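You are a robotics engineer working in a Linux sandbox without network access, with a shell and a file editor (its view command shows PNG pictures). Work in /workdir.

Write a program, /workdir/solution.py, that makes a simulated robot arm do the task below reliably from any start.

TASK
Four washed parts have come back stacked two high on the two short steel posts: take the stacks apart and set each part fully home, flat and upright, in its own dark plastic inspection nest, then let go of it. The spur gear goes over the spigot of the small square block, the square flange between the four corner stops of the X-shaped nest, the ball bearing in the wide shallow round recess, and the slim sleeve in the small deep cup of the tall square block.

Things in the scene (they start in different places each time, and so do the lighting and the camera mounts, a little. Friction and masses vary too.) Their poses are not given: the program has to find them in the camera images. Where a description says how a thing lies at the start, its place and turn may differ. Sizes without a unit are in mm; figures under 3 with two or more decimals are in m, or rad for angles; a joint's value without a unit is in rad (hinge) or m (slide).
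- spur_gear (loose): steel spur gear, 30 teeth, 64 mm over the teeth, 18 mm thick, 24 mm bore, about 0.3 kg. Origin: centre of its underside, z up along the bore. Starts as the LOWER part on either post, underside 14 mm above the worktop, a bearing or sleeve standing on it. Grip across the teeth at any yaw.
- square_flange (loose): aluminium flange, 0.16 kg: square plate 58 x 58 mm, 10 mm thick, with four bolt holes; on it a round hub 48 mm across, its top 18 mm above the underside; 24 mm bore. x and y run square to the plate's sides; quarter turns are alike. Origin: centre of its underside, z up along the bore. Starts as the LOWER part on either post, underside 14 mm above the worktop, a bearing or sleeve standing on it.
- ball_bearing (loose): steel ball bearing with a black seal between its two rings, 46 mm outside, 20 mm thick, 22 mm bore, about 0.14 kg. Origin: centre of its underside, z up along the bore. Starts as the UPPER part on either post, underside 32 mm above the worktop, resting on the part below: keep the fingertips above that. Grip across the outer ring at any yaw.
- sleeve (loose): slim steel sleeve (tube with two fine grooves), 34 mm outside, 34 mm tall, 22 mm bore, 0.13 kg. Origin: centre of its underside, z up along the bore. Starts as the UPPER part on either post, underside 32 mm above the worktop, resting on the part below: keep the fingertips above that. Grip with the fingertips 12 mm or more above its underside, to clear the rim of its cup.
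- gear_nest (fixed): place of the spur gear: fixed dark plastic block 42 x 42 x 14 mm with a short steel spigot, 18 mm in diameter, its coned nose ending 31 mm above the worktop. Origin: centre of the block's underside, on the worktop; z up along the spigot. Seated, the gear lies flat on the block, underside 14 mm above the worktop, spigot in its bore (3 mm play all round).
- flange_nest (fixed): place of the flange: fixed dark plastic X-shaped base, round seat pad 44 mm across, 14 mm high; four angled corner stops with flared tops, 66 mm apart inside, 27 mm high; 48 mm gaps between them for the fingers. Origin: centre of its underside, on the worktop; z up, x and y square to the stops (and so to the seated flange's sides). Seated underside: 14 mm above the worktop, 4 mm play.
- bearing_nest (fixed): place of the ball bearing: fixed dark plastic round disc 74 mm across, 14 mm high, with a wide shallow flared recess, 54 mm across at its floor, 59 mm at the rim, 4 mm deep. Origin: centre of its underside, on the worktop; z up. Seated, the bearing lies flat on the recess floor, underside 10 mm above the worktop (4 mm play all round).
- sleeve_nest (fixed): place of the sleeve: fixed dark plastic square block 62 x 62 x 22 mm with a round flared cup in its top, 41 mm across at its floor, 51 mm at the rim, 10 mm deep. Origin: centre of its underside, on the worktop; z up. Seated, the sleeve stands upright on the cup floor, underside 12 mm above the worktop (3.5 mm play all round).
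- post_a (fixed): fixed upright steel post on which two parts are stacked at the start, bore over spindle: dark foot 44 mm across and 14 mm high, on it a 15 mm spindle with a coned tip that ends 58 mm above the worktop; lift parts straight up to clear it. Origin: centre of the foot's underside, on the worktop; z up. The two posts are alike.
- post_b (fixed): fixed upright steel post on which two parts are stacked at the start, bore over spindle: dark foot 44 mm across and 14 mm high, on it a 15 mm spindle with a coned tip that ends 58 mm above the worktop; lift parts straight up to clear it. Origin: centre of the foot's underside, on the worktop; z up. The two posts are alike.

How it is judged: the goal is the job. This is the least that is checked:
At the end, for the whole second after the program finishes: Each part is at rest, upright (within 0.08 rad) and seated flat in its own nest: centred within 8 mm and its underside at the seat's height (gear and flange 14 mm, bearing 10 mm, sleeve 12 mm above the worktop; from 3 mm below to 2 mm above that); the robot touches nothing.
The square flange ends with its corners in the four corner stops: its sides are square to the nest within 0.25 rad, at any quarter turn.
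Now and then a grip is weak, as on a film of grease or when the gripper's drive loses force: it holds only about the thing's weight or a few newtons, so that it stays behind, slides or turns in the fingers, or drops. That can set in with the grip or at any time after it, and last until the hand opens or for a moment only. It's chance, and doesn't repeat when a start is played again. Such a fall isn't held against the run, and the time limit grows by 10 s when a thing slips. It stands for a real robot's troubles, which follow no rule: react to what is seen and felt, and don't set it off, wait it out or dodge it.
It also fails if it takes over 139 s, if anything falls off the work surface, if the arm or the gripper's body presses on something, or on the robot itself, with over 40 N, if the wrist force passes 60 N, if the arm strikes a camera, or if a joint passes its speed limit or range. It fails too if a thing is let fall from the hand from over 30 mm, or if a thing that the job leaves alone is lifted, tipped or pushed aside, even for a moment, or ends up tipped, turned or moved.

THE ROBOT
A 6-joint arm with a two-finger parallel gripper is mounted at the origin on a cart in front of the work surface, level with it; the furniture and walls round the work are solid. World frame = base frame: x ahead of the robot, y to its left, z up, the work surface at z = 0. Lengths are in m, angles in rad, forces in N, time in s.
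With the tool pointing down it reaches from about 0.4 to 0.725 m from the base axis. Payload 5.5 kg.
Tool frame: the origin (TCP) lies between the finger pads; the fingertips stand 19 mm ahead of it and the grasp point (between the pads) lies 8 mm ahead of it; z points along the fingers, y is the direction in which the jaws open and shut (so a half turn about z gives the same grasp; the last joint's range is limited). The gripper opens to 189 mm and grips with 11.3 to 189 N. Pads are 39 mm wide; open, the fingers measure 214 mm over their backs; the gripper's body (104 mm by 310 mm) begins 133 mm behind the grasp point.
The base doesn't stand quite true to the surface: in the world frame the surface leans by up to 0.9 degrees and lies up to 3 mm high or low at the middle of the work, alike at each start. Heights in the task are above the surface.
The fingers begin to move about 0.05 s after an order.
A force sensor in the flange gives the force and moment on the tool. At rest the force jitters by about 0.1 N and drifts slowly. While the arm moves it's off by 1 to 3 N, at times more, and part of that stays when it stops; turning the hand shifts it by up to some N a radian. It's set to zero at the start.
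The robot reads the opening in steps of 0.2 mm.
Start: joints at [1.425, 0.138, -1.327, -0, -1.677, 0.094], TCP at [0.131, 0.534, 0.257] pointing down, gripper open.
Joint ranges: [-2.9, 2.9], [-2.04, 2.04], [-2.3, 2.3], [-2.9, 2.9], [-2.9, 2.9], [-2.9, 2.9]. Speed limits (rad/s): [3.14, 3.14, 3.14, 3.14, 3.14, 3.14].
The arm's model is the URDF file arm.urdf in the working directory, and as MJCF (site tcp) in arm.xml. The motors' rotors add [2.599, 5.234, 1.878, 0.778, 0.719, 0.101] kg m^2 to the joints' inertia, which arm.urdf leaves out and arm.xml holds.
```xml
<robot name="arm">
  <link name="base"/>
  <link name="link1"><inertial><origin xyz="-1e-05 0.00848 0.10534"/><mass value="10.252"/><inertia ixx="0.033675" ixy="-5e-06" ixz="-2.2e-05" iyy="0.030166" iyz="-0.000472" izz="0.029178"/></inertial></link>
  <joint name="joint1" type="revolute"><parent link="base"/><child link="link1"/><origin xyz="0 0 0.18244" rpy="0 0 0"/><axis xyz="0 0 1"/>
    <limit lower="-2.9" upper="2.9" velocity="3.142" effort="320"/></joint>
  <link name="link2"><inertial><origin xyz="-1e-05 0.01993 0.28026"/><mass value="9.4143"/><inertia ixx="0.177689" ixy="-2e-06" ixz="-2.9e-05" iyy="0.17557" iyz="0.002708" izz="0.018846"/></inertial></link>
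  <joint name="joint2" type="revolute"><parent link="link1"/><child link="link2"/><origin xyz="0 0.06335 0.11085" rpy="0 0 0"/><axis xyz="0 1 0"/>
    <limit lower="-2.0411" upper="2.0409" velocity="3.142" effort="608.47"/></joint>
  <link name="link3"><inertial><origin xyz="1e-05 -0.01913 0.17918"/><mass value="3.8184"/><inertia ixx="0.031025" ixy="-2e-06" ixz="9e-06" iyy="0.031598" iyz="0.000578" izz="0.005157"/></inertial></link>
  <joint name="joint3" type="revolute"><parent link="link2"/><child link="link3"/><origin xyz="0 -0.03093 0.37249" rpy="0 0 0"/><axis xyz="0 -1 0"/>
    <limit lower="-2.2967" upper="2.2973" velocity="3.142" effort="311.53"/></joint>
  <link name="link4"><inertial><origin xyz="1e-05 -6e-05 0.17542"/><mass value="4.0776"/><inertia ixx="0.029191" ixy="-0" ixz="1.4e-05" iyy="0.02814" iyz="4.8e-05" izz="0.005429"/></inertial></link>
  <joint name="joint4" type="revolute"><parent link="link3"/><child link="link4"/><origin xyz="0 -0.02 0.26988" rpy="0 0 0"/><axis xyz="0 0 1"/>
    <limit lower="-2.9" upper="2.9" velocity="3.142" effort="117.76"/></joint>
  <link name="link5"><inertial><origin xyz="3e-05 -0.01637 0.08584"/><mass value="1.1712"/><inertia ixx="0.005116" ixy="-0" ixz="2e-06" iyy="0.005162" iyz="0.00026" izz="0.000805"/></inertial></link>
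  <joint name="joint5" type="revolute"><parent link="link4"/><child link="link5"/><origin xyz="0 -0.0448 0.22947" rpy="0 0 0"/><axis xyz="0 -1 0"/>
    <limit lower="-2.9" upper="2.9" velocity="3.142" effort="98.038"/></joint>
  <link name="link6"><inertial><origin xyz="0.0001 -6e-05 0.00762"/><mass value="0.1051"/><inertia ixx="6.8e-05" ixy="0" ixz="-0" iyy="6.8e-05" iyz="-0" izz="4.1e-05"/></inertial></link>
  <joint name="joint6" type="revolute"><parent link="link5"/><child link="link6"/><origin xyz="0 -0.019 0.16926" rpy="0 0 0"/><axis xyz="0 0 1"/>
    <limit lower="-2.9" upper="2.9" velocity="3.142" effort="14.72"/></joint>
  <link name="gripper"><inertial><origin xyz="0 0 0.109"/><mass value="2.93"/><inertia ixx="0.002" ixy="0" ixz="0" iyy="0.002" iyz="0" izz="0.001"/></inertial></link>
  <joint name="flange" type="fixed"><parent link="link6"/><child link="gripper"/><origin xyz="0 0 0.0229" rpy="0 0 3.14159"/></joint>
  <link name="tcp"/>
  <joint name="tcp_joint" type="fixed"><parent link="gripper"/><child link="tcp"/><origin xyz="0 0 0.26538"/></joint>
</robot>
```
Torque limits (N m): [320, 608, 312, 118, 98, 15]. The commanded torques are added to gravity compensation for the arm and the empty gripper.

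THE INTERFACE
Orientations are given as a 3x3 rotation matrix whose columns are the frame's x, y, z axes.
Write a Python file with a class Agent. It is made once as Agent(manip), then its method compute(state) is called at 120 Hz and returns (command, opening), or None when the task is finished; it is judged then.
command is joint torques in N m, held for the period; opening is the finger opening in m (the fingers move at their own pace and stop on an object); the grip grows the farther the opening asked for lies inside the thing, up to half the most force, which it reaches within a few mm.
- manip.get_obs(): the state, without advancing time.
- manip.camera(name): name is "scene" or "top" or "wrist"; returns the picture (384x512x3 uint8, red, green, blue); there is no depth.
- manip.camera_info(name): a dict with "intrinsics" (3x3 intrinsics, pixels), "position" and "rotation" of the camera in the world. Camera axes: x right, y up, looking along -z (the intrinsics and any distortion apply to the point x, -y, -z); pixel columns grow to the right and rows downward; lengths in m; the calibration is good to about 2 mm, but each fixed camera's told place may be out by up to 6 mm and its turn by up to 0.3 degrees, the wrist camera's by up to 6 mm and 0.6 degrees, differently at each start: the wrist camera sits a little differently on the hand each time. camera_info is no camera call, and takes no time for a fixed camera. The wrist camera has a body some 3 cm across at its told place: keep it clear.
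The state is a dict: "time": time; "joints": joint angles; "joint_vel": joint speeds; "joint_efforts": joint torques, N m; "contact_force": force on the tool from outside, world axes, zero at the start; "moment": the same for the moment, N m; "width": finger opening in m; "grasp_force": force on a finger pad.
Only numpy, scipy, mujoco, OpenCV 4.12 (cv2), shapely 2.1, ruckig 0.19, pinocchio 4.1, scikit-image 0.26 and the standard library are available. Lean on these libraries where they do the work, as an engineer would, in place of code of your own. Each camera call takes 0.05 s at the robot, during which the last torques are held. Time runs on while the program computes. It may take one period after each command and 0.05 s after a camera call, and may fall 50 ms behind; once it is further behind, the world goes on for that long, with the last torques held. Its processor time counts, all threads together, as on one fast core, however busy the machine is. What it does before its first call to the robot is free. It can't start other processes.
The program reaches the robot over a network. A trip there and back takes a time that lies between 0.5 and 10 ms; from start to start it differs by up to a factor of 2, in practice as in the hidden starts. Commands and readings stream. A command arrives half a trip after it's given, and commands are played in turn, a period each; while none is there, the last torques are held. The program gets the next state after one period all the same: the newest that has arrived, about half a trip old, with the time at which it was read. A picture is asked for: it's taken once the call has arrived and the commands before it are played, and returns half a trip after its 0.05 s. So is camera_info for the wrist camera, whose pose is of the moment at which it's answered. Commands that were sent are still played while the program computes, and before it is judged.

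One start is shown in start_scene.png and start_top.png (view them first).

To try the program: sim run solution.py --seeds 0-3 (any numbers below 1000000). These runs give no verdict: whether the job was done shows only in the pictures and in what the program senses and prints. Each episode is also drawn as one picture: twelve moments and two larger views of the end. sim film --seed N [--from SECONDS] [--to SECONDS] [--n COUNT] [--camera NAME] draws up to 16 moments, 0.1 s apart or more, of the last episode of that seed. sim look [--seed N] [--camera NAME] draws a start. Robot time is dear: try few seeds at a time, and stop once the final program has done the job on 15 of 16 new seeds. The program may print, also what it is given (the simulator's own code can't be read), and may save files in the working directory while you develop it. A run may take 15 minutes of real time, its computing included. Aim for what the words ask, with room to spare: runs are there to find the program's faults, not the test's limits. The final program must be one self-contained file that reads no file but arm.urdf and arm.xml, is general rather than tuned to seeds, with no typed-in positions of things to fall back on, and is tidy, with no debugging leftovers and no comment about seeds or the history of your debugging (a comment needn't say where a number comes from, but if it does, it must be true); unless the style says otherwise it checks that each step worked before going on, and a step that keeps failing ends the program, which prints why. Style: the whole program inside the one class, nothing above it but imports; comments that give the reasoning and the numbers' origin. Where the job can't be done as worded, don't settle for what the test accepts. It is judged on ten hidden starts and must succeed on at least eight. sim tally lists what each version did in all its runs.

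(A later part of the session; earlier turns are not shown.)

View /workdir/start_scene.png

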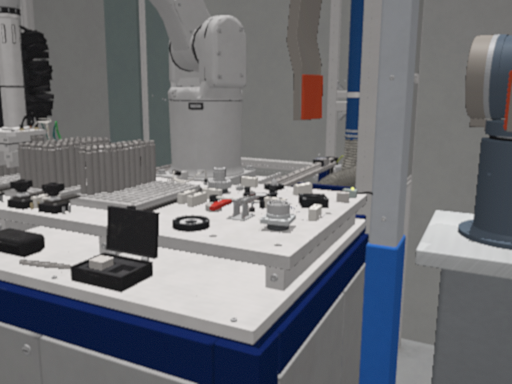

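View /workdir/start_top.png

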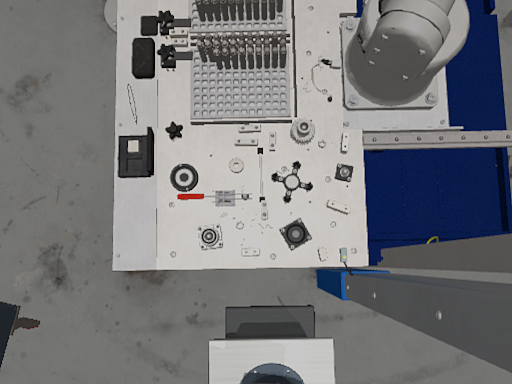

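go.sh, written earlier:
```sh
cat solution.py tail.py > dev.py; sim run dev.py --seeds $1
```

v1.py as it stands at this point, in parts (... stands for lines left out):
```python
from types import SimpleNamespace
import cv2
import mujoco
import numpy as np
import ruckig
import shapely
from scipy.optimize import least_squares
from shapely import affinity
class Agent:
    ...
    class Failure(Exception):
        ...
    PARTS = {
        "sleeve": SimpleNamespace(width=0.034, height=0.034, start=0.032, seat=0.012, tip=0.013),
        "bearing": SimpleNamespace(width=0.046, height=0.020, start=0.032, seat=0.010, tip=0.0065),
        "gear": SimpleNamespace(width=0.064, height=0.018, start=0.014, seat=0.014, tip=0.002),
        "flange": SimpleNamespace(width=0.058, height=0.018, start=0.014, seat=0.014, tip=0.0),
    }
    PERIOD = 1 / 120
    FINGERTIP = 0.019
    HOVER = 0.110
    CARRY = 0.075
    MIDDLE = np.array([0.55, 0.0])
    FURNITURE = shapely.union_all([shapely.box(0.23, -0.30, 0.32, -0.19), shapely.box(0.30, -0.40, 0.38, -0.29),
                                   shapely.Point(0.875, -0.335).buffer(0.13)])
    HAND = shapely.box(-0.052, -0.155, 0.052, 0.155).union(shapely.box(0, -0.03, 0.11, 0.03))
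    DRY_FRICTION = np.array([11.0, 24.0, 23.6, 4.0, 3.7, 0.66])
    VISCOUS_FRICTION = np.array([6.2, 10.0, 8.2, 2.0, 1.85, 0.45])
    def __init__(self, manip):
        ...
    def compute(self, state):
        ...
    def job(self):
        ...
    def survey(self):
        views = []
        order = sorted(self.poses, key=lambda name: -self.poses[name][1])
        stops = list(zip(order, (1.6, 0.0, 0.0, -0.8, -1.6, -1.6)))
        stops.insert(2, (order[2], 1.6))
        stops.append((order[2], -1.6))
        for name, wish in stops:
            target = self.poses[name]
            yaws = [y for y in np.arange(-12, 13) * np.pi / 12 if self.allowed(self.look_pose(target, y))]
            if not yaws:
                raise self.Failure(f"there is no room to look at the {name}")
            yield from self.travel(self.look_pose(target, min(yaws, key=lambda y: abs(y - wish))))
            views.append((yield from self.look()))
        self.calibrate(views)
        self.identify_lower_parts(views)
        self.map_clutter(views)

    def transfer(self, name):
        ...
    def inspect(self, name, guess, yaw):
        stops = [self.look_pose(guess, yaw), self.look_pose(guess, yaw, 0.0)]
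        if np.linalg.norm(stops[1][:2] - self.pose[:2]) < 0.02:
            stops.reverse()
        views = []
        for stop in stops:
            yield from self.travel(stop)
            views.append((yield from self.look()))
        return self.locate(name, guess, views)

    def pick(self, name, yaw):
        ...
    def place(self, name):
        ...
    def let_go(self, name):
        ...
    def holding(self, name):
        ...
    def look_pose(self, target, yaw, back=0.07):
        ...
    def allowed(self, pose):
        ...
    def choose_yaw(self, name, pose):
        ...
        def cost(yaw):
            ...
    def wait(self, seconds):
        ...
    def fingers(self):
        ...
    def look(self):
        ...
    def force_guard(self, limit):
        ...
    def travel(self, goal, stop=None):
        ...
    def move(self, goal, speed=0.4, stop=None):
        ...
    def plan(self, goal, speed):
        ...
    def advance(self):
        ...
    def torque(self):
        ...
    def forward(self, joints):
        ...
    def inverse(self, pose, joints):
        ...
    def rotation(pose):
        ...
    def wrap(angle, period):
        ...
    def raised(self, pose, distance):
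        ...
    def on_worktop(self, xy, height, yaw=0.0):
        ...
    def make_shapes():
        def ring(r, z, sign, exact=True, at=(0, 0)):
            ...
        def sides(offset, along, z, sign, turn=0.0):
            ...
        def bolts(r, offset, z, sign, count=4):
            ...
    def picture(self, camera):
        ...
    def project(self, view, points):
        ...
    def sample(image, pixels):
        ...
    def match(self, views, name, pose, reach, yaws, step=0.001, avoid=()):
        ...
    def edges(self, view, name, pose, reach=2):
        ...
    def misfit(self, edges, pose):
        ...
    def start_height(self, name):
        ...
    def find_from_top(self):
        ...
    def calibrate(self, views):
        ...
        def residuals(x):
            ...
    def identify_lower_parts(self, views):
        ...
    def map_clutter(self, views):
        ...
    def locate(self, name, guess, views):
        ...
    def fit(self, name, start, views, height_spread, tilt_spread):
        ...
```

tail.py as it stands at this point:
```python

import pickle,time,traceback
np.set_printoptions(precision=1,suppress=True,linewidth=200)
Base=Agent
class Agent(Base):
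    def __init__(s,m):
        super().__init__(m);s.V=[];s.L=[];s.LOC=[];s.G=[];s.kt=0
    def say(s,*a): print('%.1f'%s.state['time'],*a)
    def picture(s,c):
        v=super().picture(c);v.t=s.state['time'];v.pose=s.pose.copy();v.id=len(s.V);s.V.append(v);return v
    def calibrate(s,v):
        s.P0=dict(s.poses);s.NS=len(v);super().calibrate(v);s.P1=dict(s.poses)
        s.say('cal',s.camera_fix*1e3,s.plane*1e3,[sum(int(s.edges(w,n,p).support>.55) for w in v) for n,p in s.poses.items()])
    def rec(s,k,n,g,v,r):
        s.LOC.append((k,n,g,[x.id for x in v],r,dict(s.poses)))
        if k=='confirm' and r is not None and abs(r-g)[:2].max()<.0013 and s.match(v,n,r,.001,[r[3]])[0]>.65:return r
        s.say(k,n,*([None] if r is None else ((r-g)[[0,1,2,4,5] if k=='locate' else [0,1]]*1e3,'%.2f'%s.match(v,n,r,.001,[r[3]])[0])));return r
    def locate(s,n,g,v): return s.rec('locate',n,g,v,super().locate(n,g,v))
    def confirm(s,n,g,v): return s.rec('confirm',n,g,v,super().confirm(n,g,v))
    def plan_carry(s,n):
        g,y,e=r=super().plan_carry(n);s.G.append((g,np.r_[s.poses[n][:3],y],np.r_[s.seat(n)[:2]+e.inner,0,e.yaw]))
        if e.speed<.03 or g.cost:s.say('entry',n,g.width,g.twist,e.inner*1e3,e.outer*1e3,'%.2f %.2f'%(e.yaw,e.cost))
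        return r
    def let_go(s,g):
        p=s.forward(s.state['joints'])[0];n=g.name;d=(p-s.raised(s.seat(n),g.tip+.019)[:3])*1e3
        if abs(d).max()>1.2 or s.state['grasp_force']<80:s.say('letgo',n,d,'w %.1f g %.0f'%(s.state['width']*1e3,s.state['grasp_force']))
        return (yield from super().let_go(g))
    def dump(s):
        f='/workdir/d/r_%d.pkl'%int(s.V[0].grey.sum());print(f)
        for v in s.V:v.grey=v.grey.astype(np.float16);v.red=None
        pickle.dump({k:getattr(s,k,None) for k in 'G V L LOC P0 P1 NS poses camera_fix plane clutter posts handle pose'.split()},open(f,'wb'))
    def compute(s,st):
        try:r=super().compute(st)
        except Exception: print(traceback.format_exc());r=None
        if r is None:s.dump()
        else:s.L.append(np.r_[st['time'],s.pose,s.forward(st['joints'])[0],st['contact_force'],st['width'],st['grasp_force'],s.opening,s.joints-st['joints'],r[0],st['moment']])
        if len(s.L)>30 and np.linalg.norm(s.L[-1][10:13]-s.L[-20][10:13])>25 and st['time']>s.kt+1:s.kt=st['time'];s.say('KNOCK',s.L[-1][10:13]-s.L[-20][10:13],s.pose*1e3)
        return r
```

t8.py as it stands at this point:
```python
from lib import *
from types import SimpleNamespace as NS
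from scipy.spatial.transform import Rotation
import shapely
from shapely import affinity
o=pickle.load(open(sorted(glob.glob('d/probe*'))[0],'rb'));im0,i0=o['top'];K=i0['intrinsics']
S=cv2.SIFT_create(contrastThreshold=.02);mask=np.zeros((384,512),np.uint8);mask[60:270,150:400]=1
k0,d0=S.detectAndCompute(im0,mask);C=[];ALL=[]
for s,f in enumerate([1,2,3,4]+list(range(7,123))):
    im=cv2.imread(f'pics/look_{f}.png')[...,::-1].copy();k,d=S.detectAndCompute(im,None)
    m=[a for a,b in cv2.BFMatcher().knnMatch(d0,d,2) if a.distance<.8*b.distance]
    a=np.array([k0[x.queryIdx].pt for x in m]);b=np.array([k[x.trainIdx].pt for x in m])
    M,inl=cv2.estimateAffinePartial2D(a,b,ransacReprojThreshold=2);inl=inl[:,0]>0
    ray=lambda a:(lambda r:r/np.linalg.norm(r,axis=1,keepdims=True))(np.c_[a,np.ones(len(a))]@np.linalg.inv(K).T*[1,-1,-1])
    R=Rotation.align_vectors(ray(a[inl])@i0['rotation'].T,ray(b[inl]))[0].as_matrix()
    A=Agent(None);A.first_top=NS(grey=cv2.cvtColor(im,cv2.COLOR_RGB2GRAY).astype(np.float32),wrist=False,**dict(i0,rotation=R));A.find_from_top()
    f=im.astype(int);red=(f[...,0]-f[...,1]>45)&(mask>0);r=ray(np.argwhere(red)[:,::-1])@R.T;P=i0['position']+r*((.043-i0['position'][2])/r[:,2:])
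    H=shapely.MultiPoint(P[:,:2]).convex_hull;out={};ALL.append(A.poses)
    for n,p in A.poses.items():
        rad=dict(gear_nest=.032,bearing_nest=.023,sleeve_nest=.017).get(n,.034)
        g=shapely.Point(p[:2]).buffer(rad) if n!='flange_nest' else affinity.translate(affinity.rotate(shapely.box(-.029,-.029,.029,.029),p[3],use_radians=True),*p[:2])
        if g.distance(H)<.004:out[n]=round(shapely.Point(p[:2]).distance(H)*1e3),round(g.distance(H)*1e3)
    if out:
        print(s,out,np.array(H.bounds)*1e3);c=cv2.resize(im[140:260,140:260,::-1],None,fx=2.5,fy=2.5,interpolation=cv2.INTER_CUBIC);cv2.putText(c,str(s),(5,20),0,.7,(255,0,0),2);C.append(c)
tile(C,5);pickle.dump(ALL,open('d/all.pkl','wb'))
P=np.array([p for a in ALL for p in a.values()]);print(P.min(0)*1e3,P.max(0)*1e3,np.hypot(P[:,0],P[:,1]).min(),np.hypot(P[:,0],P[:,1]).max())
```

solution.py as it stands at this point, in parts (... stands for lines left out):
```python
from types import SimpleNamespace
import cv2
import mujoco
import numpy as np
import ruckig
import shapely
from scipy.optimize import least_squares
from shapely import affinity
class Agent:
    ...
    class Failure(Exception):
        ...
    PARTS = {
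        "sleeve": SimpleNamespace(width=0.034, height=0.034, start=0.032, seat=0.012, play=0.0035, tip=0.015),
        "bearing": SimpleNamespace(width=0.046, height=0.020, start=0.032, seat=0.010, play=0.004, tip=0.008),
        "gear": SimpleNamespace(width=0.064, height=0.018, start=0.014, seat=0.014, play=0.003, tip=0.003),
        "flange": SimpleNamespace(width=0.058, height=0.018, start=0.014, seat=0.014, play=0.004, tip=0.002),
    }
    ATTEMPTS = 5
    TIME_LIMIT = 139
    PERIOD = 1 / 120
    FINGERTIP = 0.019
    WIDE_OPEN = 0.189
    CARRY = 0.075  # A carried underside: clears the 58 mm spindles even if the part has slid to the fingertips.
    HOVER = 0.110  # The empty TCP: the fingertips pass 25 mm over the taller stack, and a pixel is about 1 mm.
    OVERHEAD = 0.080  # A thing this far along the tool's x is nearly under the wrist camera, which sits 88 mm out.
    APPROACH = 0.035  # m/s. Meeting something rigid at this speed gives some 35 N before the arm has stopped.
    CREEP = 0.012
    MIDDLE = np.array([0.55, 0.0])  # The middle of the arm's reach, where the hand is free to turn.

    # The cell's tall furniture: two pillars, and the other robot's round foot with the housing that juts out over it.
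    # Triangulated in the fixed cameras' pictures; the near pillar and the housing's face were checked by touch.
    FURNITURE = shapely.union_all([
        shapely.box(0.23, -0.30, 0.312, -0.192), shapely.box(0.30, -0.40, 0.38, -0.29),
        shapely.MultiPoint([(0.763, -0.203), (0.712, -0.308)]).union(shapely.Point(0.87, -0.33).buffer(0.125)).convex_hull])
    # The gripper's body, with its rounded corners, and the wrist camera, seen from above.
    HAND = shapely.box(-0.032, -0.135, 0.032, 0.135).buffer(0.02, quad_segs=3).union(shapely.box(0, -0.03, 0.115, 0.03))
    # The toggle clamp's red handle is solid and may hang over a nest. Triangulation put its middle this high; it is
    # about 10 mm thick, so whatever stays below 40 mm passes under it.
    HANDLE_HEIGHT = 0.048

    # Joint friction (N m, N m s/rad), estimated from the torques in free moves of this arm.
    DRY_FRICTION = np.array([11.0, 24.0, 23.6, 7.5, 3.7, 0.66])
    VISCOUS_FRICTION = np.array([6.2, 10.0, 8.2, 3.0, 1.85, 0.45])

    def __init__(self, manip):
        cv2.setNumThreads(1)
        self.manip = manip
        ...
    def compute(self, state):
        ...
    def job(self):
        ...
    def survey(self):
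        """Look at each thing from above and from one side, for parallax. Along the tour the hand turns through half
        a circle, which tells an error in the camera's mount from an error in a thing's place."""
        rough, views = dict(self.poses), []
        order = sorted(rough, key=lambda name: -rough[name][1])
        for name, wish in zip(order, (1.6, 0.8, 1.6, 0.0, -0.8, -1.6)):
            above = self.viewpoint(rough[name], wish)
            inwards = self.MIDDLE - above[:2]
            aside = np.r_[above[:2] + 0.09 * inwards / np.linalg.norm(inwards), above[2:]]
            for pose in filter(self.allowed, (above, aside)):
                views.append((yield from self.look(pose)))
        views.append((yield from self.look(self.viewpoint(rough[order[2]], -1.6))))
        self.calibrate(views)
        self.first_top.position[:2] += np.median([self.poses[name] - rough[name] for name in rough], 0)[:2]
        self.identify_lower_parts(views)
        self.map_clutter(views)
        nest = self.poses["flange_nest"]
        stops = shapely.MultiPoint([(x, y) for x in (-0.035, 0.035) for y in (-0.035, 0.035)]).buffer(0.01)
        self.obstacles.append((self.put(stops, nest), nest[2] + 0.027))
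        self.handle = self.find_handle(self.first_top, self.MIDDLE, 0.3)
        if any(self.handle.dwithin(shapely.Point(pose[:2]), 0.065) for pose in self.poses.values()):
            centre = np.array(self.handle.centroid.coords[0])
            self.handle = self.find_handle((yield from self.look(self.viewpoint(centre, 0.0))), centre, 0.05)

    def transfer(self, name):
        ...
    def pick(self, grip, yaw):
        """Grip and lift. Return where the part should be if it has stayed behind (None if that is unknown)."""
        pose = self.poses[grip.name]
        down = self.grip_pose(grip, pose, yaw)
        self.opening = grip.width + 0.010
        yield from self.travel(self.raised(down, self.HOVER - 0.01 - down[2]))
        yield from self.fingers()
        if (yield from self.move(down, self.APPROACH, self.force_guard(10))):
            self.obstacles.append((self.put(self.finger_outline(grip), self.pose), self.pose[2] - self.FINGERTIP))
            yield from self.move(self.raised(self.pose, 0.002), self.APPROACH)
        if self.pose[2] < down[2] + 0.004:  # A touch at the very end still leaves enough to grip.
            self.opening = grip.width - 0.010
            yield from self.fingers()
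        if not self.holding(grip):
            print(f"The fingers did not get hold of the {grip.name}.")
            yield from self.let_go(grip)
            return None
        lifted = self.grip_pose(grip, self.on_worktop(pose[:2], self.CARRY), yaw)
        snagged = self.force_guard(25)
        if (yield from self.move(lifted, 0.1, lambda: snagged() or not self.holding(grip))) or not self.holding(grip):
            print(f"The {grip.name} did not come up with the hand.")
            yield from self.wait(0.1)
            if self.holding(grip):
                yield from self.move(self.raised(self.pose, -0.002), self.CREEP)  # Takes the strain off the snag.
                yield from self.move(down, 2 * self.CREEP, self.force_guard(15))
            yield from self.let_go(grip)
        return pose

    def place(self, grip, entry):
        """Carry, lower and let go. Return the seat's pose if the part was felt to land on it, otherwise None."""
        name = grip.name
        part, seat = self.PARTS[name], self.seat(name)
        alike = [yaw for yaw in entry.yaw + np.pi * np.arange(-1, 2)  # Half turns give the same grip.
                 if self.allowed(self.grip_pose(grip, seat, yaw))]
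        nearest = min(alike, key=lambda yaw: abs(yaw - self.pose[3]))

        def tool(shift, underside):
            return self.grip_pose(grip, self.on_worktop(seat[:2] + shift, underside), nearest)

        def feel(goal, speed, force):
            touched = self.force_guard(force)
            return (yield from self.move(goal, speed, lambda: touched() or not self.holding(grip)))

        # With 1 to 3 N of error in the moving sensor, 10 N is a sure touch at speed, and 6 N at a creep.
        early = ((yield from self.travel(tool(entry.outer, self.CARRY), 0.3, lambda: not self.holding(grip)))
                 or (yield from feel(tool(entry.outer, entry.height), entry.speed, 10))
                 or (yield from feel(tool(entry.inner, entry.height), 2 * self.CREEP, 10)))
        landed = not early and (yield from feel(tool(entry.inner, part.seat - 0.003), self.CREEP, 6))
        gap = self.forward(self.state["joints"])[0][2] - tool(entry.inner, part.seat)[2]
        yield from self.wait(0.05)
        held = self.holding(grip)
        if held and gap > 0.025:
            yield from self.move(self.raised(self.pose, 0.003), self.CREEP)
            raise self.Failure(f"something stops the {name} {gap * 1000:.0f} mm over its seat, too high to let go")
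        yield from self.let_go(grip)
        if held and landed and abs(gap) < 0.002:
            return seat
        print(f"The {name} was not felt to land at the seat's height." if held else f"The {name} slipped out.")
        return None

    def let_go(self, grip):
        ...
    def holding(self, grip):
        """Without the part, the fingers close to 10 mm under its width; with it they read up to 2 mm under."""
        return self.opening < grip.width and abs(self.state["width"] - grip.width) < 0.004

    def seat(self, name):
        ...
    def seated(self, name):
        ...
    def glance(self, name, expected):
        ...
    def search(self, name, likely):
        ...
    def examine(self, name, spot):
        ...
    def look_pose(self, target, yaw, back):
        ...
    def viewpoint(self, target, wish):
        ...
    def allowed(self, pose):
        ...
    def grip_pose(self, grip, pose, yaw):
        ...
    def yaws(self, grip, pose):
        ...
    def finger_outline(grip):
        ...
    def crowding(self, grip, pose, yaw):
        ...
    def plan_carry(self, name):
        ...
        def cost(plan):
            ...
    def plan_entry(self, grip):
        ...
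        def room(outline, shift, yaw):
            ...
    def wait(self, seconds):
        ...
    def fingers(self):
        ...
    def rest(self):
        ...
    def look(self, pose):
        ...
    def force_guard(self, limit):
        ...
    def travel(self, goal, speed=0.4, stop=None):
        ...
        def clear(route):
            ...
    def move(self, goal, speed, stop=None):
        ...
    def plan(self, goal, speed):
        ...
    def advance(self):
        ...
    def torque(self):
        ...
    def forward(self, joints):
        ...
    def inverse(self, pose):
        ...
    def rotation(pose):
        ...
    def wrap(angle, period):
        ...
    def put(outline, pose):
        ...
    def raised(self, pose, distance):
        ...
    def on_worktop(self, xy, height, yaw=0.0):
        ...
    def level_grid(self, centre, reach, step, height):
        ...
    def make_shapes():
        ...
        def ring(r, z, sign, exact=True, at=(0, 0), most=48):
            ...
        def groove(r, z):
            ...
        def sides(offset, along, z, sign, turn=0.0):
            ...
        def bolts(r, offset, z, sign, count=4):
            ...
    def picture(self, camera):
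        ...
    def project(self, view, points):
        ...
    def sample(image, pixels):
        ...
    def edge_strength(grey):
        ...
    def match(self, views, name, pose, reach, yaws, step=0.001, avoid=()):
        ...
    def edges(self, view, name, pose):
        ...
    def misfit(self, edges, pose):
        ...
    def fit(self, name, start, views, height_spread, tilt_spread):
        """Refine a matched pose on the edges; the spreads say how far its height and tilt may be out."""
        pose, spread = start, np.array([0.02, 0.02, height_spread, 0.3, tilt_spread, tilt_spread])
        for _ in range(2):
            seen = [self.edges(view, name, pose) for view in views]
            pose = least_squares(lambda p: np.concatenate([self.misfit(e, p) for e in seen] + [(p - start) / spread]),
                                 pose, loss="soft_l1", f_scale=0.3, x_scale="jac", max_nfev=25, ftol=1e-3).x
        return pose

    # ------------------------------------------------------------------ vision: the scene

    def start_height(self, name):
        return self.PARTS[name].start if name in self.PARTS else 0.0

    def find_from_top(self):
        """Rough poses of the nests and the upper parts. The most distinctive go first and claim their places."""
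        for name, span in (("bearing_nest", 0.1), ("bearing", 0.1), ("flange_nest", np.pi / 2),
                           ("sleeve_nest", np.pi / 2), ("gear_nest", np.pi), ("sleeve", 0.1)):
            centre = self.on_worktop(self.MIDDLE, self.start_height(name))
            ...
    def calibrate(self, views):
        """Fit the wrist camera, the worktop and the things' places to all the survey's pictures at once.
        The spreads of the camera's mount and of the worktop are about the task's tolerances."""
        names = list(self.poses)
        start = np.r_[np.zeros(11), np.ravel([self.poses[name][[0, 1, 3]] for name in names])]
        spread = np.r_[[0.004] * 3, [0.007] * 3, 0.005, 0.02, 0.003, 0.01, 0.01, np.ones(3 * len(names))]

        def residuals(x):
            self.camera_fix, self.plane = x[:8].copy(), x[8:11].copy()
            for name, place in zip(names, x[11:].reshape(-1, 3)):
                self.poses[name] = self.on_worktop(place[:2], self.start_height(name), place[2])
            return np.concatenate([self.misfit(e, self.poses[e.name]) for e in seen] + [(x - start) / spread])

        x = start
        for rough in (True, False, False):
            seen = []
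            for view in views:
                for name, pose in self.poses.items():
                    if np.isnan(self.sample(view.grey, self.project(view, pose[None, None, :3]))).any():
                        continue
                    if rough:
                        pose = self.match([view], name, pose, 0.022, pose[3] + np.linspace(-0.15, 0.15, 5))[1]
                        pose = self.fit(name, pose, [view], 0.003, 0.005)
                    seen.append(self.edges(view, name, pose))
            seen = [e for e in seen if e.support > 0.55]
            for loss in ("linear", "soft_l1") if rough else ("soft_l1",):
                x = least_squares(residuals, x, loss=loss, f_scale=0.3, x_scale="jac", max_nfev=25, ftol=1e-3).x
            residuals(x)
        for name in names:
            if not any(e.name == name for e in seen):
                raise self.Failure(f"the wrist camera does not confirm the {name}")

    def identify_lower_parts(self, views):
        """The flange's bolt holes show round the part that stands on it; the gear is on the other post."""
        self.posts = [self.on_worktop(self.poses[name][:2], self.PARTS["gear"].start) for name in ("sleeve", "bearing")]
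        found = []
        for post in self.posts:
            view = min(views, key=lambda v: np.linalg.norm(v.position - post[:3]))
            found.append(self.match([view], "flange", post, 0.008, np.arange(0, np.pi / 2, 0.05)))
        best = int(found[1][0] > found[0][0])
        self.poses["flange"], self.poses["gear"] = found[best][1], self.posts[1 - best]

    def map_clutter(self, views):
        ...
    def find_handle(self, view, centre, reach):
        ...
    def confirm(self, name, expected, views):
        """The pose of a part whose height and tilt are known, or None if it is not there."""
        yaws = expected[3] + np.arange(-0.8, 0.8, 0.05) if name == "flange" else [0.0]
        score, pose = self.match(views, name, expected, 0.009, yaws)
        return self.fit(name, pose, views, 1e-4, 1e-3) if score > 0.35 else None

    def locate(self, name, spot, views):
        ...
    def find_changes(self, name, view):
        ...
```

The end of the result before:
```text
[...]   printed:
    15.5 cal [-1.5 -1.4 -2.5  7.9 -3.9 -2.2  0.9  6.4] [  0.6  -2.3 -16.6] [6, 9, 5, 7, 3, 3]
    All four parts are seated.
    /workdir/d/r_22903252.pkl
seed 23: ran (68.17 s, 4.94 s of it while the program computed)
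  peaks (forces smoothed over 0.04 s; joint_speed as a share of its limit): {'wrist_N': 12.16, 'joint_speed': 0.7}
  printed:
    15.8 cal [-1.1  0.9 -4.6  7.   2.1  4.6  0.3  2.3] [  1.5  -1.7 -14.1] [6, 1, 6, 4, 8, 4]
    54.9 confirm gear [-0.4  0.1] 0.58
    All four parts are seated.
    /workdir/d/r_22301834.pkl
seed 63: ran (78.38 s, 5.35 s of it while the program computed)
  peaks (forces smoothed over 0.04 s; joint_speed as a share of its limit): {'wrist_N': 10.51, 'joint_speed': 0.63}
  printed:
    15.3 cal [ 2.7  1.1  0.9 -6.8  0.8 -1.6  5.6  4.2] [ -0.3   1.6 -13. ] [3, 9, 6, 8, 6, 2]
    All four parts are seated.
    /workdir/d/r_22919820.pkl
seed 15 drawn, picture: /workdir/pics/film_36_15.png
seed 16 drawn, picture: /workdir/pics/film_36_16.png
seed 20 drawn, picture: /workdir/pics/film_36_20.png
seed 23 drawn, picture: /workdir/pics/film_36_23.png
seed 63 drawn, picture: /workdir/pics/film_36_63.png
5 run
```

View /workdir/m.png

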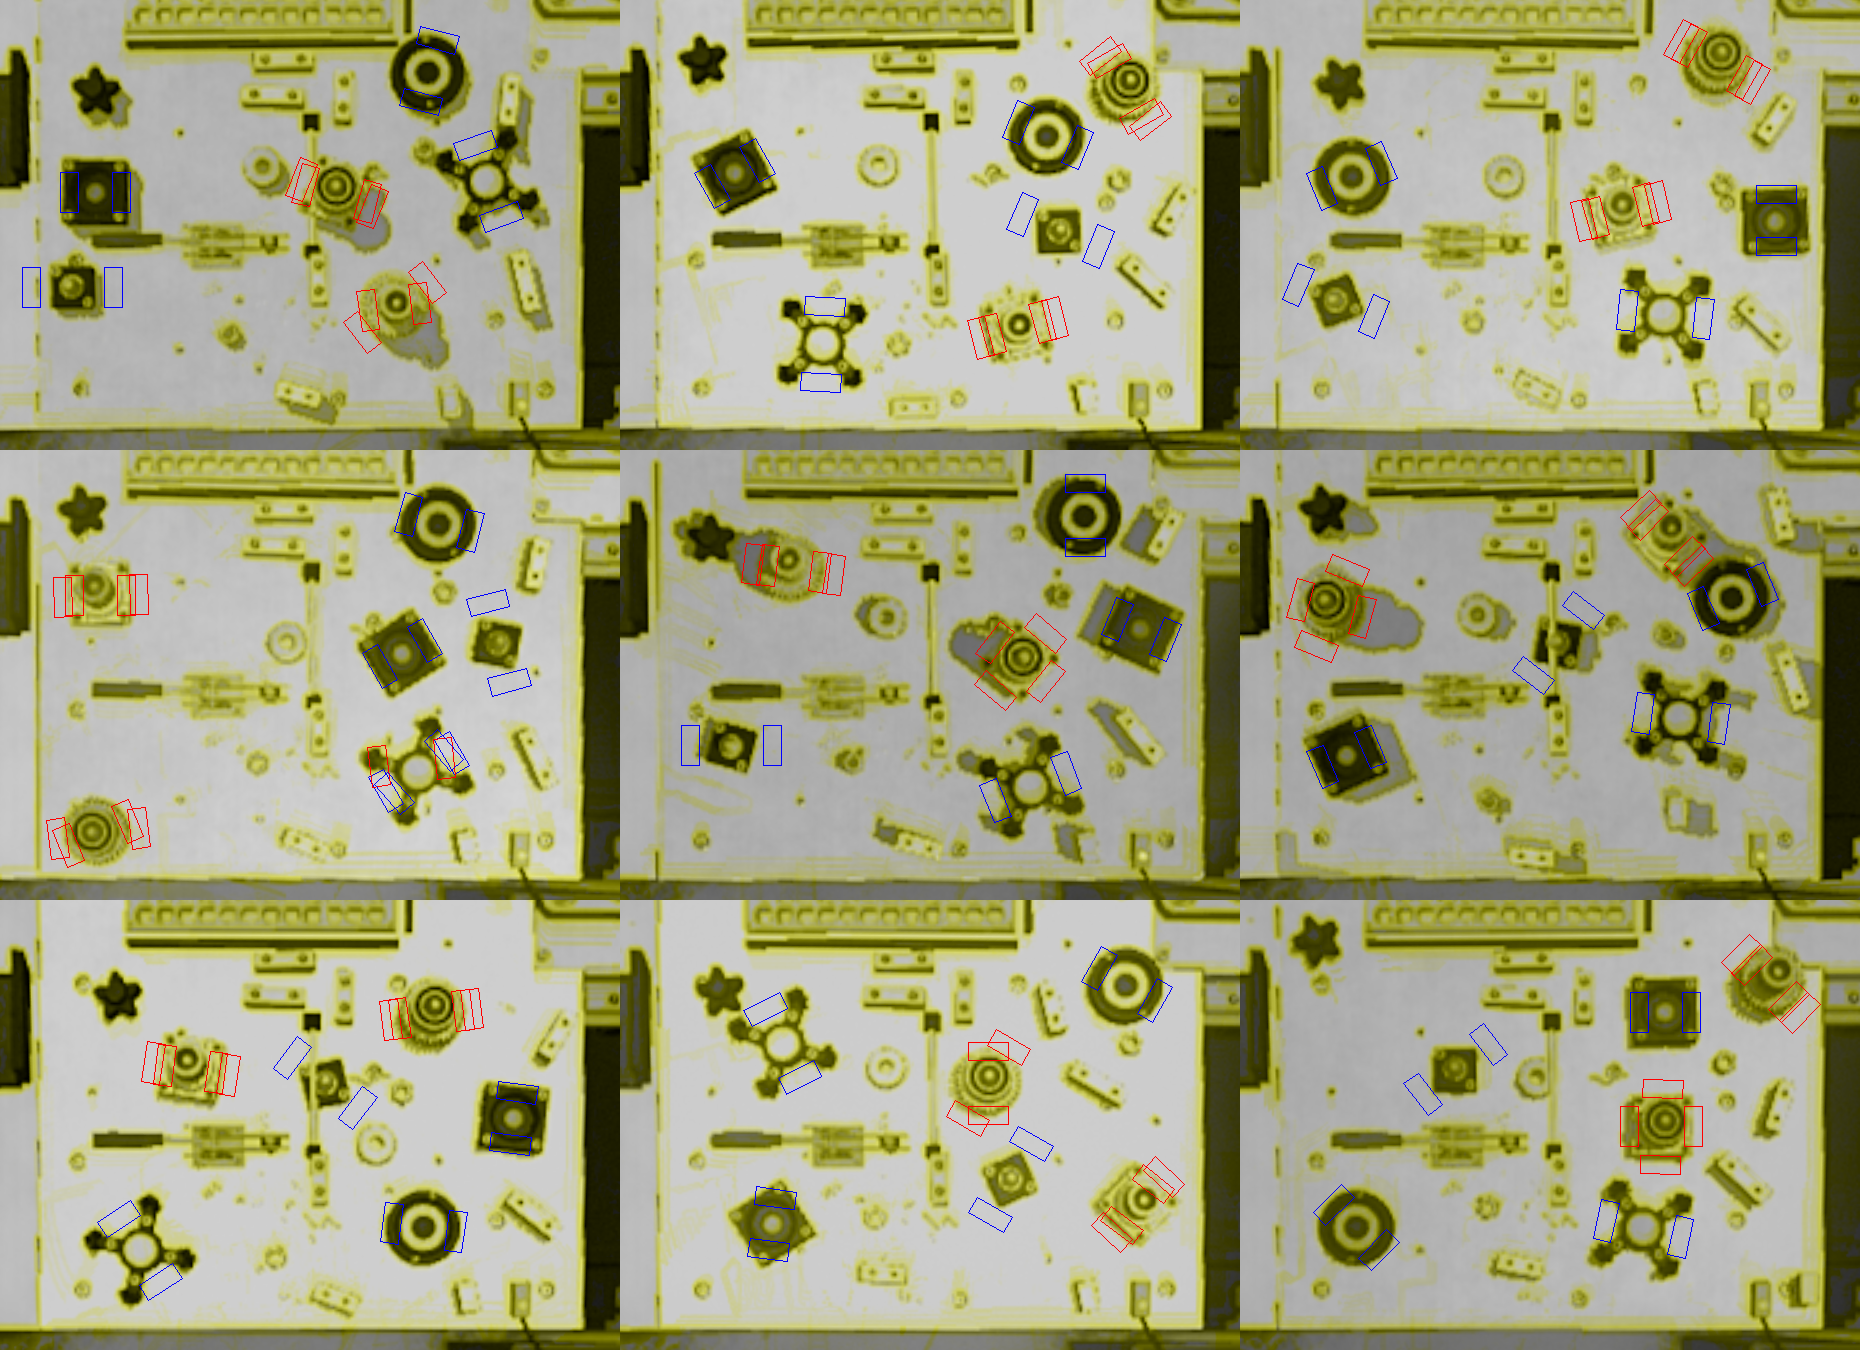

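```bash
cd /workdir; python3 - <<'E'
s=open('solution.py').read()
def rep(a,b):
    global s
    assert s.count(a)==1,a
    s=s.replace(a,b)
def between(a,b,new):
    global s
    i=s.index(a);j=s.index(b,i);s=s[:i]+new+s[j:]
rep("A carried underside: clears the 58 mm spindles even if the part has slid to the fingertips.","A carried underside: 17 mm over the spindles, which allows for sliding in the fingers.")
rep("self.opening = grip.width - 0.010","self.opening = grip.width - 0.009")
rep("close to 10 mm under its width; with it they read up to 2 mm under","close to 9 mm under its width; with it they read up to 3 mm under")
rep('- grip.width) < 0.004','- grip.width) < 0.005')
between("        # With 1 to 3 N of error","        yield from self.let_go(grip)\n        if held and landed",'''        for _ in range(2):
            # With 1 to 3 N of error in the moving sensor, 10 N is a sure touch at speed, and 6 N at a creep.
            early = ((yield from self.travel(tool(entry.outer, self.CARRY), 0.3, lambda: not self.holding(grip)))
                     or (yield from feel(tool(entry.outer, entry.height), entry.speed, 10))
                     or (yield from feel(tool(entry.inner, entry.height), 2 * self.CREEP, 10)))
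            landed = not early and (yield from feel(tool(entry.inner, part.seat - 0.003), self.CREEP, 6))
            gap = self.forward(self.state["joints"])[0][2] - tool(entry.inner, part.seat)[2]
            yield from self.wait(0.05)
            held = self.holding(grip)
            if not held or gap < 0.025:  # No part may be let fall 30 mm.
                break
        else:
            yield from self.move(self.raised(self.pose, 0.003), self.CREEP)
            yield from self.rest()
            raise self.Failure(f"something stops the {name} {gap * 1000:.0f} mm over its seat, too high to let go")
''')
rep('''        self.calibrate(views)
''','''        doubtful = self.calibrate(views)
        for name in doubtful:  # Other yaws move the hand's shadow, in which steel shows little contrast.
            for wish in (-1.2, 0.4, 2.0):
                views.append((yield from self.look(self.viewpoint(rough[name], wish))))
        if doubtful and (doubtful := self.calibrate(views)):
            raise self.Failure(f"the wrist camera does not confirm the {doubtful[0]}")
''')
between('''        for name in names:
            if not any(e.name''',"\n    def identify_lower",'''        return [name for name in names if not any(e.name == name for e in seen)]
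''')
rep('''pictures at once.
        The spreads of the camera's mount and of the worktop are about the task's tolerances."""''','''pictures at once, and return
        the things that none of them shows well. The spreads of mount and worktop are about the task's tolerances."""''')
rep('''        shapely.MultiPoint([(0.763, -0.203), (0.712, -0.308)]).union(shapely.Point(0.87, -0.33).buffer(0.125)).convex_hull])''','''        (shapely.MultiPoint([(0.763, -0.203), (0.712, -0.308)]) | shapely.Point(0.87, -0.33).buffer(0.125)).convex_hull])''')
rep("estimated from the torques in free moves of this arm.","from the torques in free moves; joint 4's viscous share is a guess.")
rep('''        views = []''' if False else '''        return self.fit(name, pose, views, 1e-4, 1e-3) if score > 0.35''','''        # Parts score 0.6 to 1 when they are there, the gear in shadow least.
        return self.fit(name, pose, views, 1e-4, 1e-3) if score > 0.35''')
s=s.replace("Parts score 0.6 to 1","Parts score from about 0.5 to 1")
open('solution.py','w').write(s)
t=open('tail.py').read().replace("super().calibrate(v);","r=super().calibrate(v);").replace("for n,p in s.poses.items()])\n","for n,p in s.poses.items()]);return r\n");open('tail.py','w').write(t)
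t=open('t8.py').read();a=t.index("    f=im.astype(int)")
t=t[:a]+'''    C.append(np.hstack([cv2.getRectSubPix(im[...,::-1].copy(),(44,44),tuple(A.project(A.first_top,p[:3]))) for p in A.poses.values()]))
tile(C,6)
'''
open('t10.py','w').write(t)
E
python3 t10.py; awk 'length>121' solution.py
```

View /workdir/m.png

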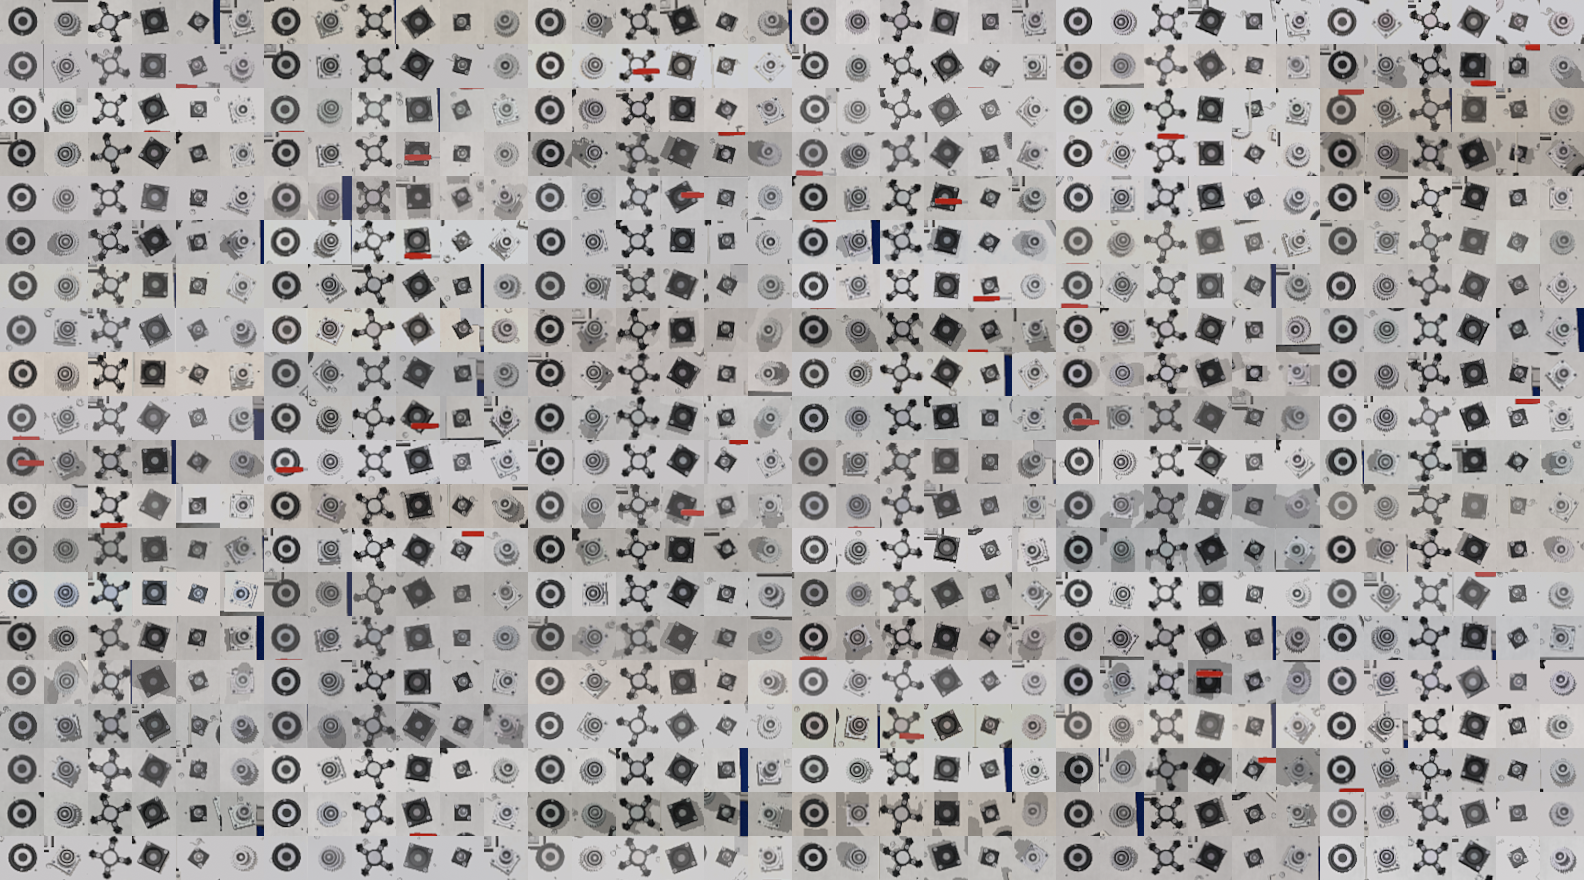

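```bash
cd /workdir; sh go.sh 68,99,19; sed -n 1,260p solution.py
```

```text
seed 68: ran (72.67 s, 5.2 s of it while the program computed)
  peaks (forces smoothed over 0.04 s; joint_speed as a share of its limit): {'wrist_N': 11.7, 'joint_speed': 0.66}
  printed:
    15.5 cal [ 0.3 -1.2 -3.6  0.8  3.4 -2.3  2.  -1. ] [  0.5   3.7 -12.6] [11, 6, 6, 1, 4, 4]
    21.3 entry sleeve 0.034 0.0 [1.3 0.6] [1.3 0.6] 0.52 0.99
    28.9 letgo sleeve [ 1.3  0.6 -0.6] w 32.0 g 95
    30.9 confirm sleeve [1.5 0.7] 1.00
    All four parts are seated.
    /workdir/d/r_25238776.pkl
seed 99: ran (70.47 s, 5.23 s of it while the program computed)
  peaks (forces smoothed over 0.04 s; joint_speed as a share of its limit): {'wrist_N': 12.72, 'joint_speed': 0.67}
  printed:
    15.7 cal [-4.  -2.2 -0.5  5.7 -3.9  3.5  1.  -3.6] [  0.1   0.8 -13.1] [7, 3, 2, 9, 11, 4]
    56.0 entry flange 0.048 0.5890486225480862 [0. 0.] [9. 0.] 0.41 0.55
    All four parts are seated.
    /workdir/d/r_23095880.pkl
seed 19: ran (22.39 s, 4.12 s of it while the program computed)
  peaks (forces smoothed over 0.04 s; joint_speed as a share of its limit): {'wrist_N': 5.36, 'joint_speed': 0.71}
  printed:
    15.4 cal [ 1.6  1.9  0.4 -5.3 -3.3  7.6  7.2  1.9] [ -0.1  -0.1 -12.6] [6, 3, 10, 2, 6, 4]
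    Stopped: the clamp's handle or the furniture leaves no way into the sleeve's nest.
    /workdir/d/r_23657572.pkl
seed 19 drawn, picture: /workdir/pics/film_39_19.png
seed 68 drawn, picture: /workdir/pics/film_39_68.png
seed 99 drawn, picture: /workdir/pics/film_39_99.png
3 run
from types import SimpleNamespace

import cv2
import mujoco
import numpy as np
import ruckig
import shapely
from scipy.optimize import least_squares
from shapely import affinity


class Agent:
    """Takes two stacks of parts apart and seats each part in its nest.

    The top camera finds the nests and the stacks to within a centimetre. The nests have only 3 to 4 mm of play,
    less than the wrist camera's told pose may be out, so the hand then looks at everything from many sides, and one
    fit gives the camera's true mount, the worktop's lean and the places of the things. Each part is gripped,
    carried, lowered until the wrist feels the seat, let go and looked at. A part that slips is found and gripped again.

    A pose is (x, y, z, yaw, tilt about x, tilt about y); the tool's pose has no tilt when it points straight down.
    Steps that take time are generators, which compute() advances once a period.
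    """

    class Failure(Exception):
        """A step that cannot be completed; it ends the program."""

    # From the task: width across the grip, height, underside at the start and when seated, and play in the nest.
    # "tip" is the fingertips' height above the underside: as deep as leaves 4 mm or more over the nest's rim, or
    # 2 mm over whatever the part lies on. The order is that of the job: the tall sleeve first, then the bearing.
    PARTS = {
        "sleeve": SimpleNamespace(width=0.034, height=0.034, start=0.032, seat=0.012, play=0.0035, tip=0.015),
        "bearing": SimpleNamespace(width=0.046, height=0.020, start=0.032, seat=0.010, play=0.004, tip=0.008),
        "gear": SimpleNamespace(width=0.064, height=0.018, start=0.014, seat=0.014, play=0.003, tip=0.003),
        "flange": SimpleNamespace(width=0.058, height=0.018, start=0.014, seat=0.014, play=0.004, tip=0.002),
    }
    ATTEMPTS = 5
    TIME_LIMIT = 139
    PERIOD = 1 / 120
    FINGERTIP = 0.019
    WIDE_OPEN = 0.189
    CARRY = 0.075  # A carried underside: 17 mm over the spindles, which allows for sliding in the fingers.
    HOVER = 0.110  # The empty TCP: the fingertips pass 25 mm over the taller stack, and a pixel is about 1 mm.
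    OVERHEAD = 0.080  # A thing this far along the tool's x is nearly under the wrist camera, which sits 88 mm out.
    APPROACH = 0.035  # m/s. Meeting something rigid at this speed gives some 35 N before the arm has stopped.
    CREEP = 0.012
    MIDDLE = np.array([0.55, 0.0])  # The middle of the arm's reach, where the hand is free to turn.

    # The cell's tall furniture: two pillars, and the other robot's round foot with the housing that juts out over it.
    # Triangulated in the fixed cameras' pictures; the near pillar and the housing's face were checked by touch.
    FURNITURE = shapely.union_all([
        shapely.box(0.23, -0.30, 0.312, -0.192), shapely.box(0.30, -0.40, 0.38, -0.29),
        (shapely.MultiPoint([(0.763, -0.203), (0.712, -0.308)]) | shapely.Point(0.87, -0.33).buffer(0.125)).convex_hull])
    # The gripper's body, with its rounded corners, and the wrist camera, seen from above.
    HAND = shapely.box(-0.032, -0.135, 0.032, 0.135).buffer(0.02, quad_segs=3).union(shapely.box(0, -0.03, 0.115, 0.03))
    # The toggle clamp's red handle is solid and may hang over a nest. Triangulation put its middle this high; it is
    # about 10 mm thick, so whatever stays below 40 mm passes under it.
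    HANDLE_HEIGHT = 0.048

    # Joint friction (N m, N m s/rad), from the torques in free moves; joint 4's viscous share is a guess.
    DRY_FRICTION = np.array([11.0, 24.0, 23.6, 7.5, 3.7, 0.66])
    VISCOUS_FRICTION = np.array([6.2, 10.0, 8.2, 3.0, 1.85, 0.45])

    def __init__(self, manip):
        cv2.setNumThreads(1)
        self.manip = manip
        self.model = mujoco.MjModel.from_xml_path("arm.xml")
        self.model.opt.gravity[:] = 0  # The robot compensates gravity itself.
        self.data = mujoco.MjData(self.model)
        self.shapes = self.make_shapes()
        self.camera_fix = np.zeros(8)  # Wrist camera: shift, turn, focal length, radial distortion.
        self.plane = np.zeros(3)  # Worktop: height at MIDDLE, slope along x, slope along y.
        self.poses, self.posts = {}, []
        self.first_top = self.clutter = self.handle = None
        self.obstacles = []  # (outline, top): the flange's stops, and whatever the fingers have come down on.
        self.mishap = False
        self.state = self.pose = self.joints = self.path = self.parked = None
        self.velocity, self.acceleration, self.integral = np.zeros((3, 6))
        self.resting = True
        self.opening = self.WIDE_OPEN
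        self.script = self.job()

    def compute(self, state):
        self.state = state
        try:
            next(self.script)
        except StopIteration:
            return None
        except self.Failure as reason:
            print(f"Stopped: {reason}.")
            return None
        return self.torque(), self.opening

    # ------------------------------------------------------------------ the job

    def job(self):
        self.joints = self.state["joints"].copy()
        position, rotation = self.forward(self.joints)
        self.pose = self.parked = np.r_[position, np.arctan2(rotation[1, 0], rotation[0, 0]), 0, 0]
        yield
        self.first_top = self.picture("top")
        self.find_from_top()
        yield from self.survey()
        for name in self.PARTS:
            yield from self.transfer(name)
        if self.mishap and self.state["time"] < self.TIME_LIMIT - 15:
            for name in self.PARTS:  # A stray part may have knocked one that was seated before it.
                yield from self.transfer(name)
        print("All four parts are seated.")

    def survey(self):
        """Look at each thing from above and from one side, for parallax. Along the tour the hand turns through half
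        a circle, which tells an error in the camera's mount from an error in a thing's place."""
        rough, views = dict(self.poses), []
        order = sorted(rough, key=lambda name: -rough[name][1])
        for name, wish in zip(order, (1.6, 0.8, 1.6, 0.0, -0.8, -1.6)):
            above = self.viewpoint(rough[name], wish)
            inwards = self.MIDDLE - above[:2]
            aside = np.r_[above[:2] + 0.09 * inwards / np.linalg.norm(inwards), above[2:]]
            for pose in filter(self.allowed, (above, aside)):
                views.append((yield from self.look(pose)))
        views.append((yield from self.look(self.viewpoint(rough[order[2]], -1.6))))
        doubtful = self.calibrate(views)
        for name in doubtful:  # Other yaws move the hand's shadow, in which steel shows little contrast.
            for wish in (-1.2, 0.4, 2.0):
                views.append((yield from self.look(self.viewpoint(rough[name], wish))))
        if doubtful and (doubtful := self.calibrate(views)):
            raise self.Failure(f"the wrist camera does not confirm the {doubtful[0]}")
        self.first_top.position[:2] += np.median([self.poses[name] - rough[name] for name in rough], 0)[:2]
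        self.identify_lower_parts(views)
        self.map_clutter(views)
        nest = self.poses["flange_nest"]
        stops = shapely.MultiPoint([(x, y) for x in (-0.035, 0.035) for y in (-0.035, 0.035)]).buffer(0.01)
        self.obstacles.append((self.put(stops, nest), nest[2] + 0.027))
        self.handle = self.find_handle(self.first_top, self.MIDDLE, 0.3)
        if any(self.handle.dwithin(shapely.Point(pose[:2]), 0.065) for pose in self.poses.values()):
            centre = np.array(self.handle.centroid.coords[0])
            self.handle = self.find_handle((yield from self.look(self.viewpoint(centre, 0.0))), centre, 0.05)

    def transfer(self, name):
        """Bring one part to its nest, starting afresh from wherever it is seen after a mishap."""
        expected = self.poses[name]
        for attempt in range(self.ATTEMPTS + 1):
            pose = None if expected is None else (yield from self.glance(name, expected))
            if pose is None:
                pose = yield from self.search(name, self.pose if expected is None else expected)
            self.poses[name] = pose
            if self.seated(name):
                return
            if attempt < self.ATTEMPTS:
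                self.mishap |= attempt > 0
                grip, yaw, entry = self.plan_carry(name)
                expected = yield from self.pick(grip, yaw)
                if self.holding(grip):
                    expected = yield from self.place(grip, entry)
        raise self.Failure(f"the {name} is not seated after {self.ATTEMPTS} attempts")

    def pick(self, grip, yaw):
        """Grip and lift. Return where the part should be if it has stayed behind (None if that is unknown)."""
        pose = self.poses[grip.name]
        down = self.grip_pose(grip, pose, yaw)
        self.opening = grip.width + 0.010
        yield from self.travel(self.raised(down, self.HOVER - 0.01 - down[2]))
        yield from self.fingers()
        if (yield from self.move(down, self.APPROACH, self.force_guard(10))):
            self.obstacles.append((self.put(self.finger_outline(grip), self.pose), self.pose[2] - self.FINGERTIP))
            yield from self.move(self.raised(self.pose, 0.002), self.APPROACH)
        if self.pose[2] < down[2] + 0.004:  # A touch at the very end still leaves enough to grip.
            self.opening = grip.width - 0.009
            yield from self.fingers()
        if not self.holding(grip):
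            print(f"The fingers did not get hold of the {grip.name}.")
            yield from self.let_go(grip)
            return None
        lifted = self.grip_pose(grip, self.on_worktop(pose[:2], self.CARRY), yaw)
        snagged = self.force_guard(25)
        if (yield from self.move(lifted, 0.1, lambda: snagged() or not self.holding(grip))) or not self.holding(grip):
            print(f"The {grip.name} did not come up with the hand.")
            yield from self.wait(0.1)
            if self.holding(grip):
                yield from self.move(self.raised(self.pose, -0.002), self.CREEP)  # Takes the strain off the snag.
                yield from self.move(down, 2 * self.CREEP, self.force_guard(15))
            yield from self.let_go(grip)
        return pose

    def place(self, grip, entry):
        """Carry, lower and let go. Return the seat's pose if the part was felt to land on it, otherwise None."""
        name = grip.name
        part, seat = self.PARTS[name], self.seat(name)
        alike = [yaw for yaw in entry.yaw + np.pi * np.arange(-1, 2)  # Half turns give the same grip.
                 if self.allowed(self.grip_pose(grip, seat, yaw))]
        nearest = min(alike, key=lambda yaw: abs(yaw - self.pose[3]))

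        def tool(shift, underside):
            return self.grip_pose(grip, self.on_worktop(seat[:2] + shift, underside), nearest)

        def feel(goal, speed, force):
            touched = self.force_guard(force)
            return (yield from self.move(goal, speed, lambda: touched() or not self.holding(grip)))

        for _ in range(2):
            # With 1 to 3 N of error in the moving sensor, 10 N is a sure touch at speed, and 6 N at a creep.
            early = ((yield from self.travel(tool(entry.outer, self.CARRY), 0.3, lambda: not self.holding(grip)))
                     or (yield from feel(tool(entry.outer, entry.height), entry.speed, 10))
                     or (yield from feel(tool(entry.inner, entry.height), 2 * self.CREEP, 10)))
            landed = not early and (yield from feel(tool(entry.inner, part.seat - 0.003), self.CREEP, 6))
            gap = self.forward(self.state["joints"])[0][2] - tool(entry.inner, part.seat)[2]
            yield from self.wait(0.05)
            held = self.holding(grip)
            if not held or gap < 0.025:  # No part may be let fall 30 mm.
                break
        else:
            yield from self.move(self.raised(self.pose, 0.003), self.CREEP)
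            yield from self.rest()
            raise self.Failure(f"something stops the {name} {gap * 1000:.0f} mm over its seat, too high to let go")
        yield from self.let_go(grip)
        if held and landed and abs(gap) < 0.002:
            return seat
        print(f"The {name} was not felt to land at the seat's height." if held else f"The {name} slipped out.")
        return None

    def let_go(self, grip):
        """Open only a little, to stay off the neighbours, and rise."""
        if self.opening < grip.width:
            self.opening = max(grip.width + 0.008, self.state["width"] + 0.004)
        yield from self.fingers()
        yield from self.move(np.r_[self.pose[:2], self.HOVER, self.pose[3:]], 0.2)

    def holding(self, grip):
        """Without the part, the fingers close to 9 mm under its width; with it they read up to 3 mm under."""
        return self.opening < grip.width and abs(self.state["width"] - grip.width) < 0.005

    def seat(self, name):
        return self.raised(self.poses[name + "_nest"], self.PARTS[name].seat)

    def seated(self, name):
        """Within the nest's play a part has nothing to rest on but the seat, so its place is the sharp test; height
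        and tilt, which the camera measures less well, only have to agree."""
        offset = self.poses[name] - self.seat(name)
        if name == "flange":
            off_centre = abs(offset[:2] @ self.rotation(self.seat(name))[:2, :2]).max()
            off_centre += 0.029 * abs(self.wrap(offset[3], np.pi / 2))
        else:
            off_centre = np.hypot(*offset[:2])
        return off_centre < self.PARTS[name].play + 0.0012 and abs(offset[2]) < 0.004 and np.hypot(*offset[4:]) < 0.15

    def glance(self, name, expected):
        """Check from straight above, where a bore shows best, that a part lies where it should; None if not."""
        view = yield from self.look(self.viewpoint(expected, self.pose[3]))
        return self.confirm(name, expected, [view])

    def search(self, name, likely):
        """Find a part that is not where it should be: at the likely spot, or where the top camera sees a change."""
        pose = yield from self.examine(name, likely[:2])
        if pose is not None:
            return pose
        yield from self.travel(self.parked)
        yield from self.rest()
        for spot in self.find_changes(name, self.picture("top")):
            pose = yield from self.examine(name, spot)
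            if pose is not None:
```

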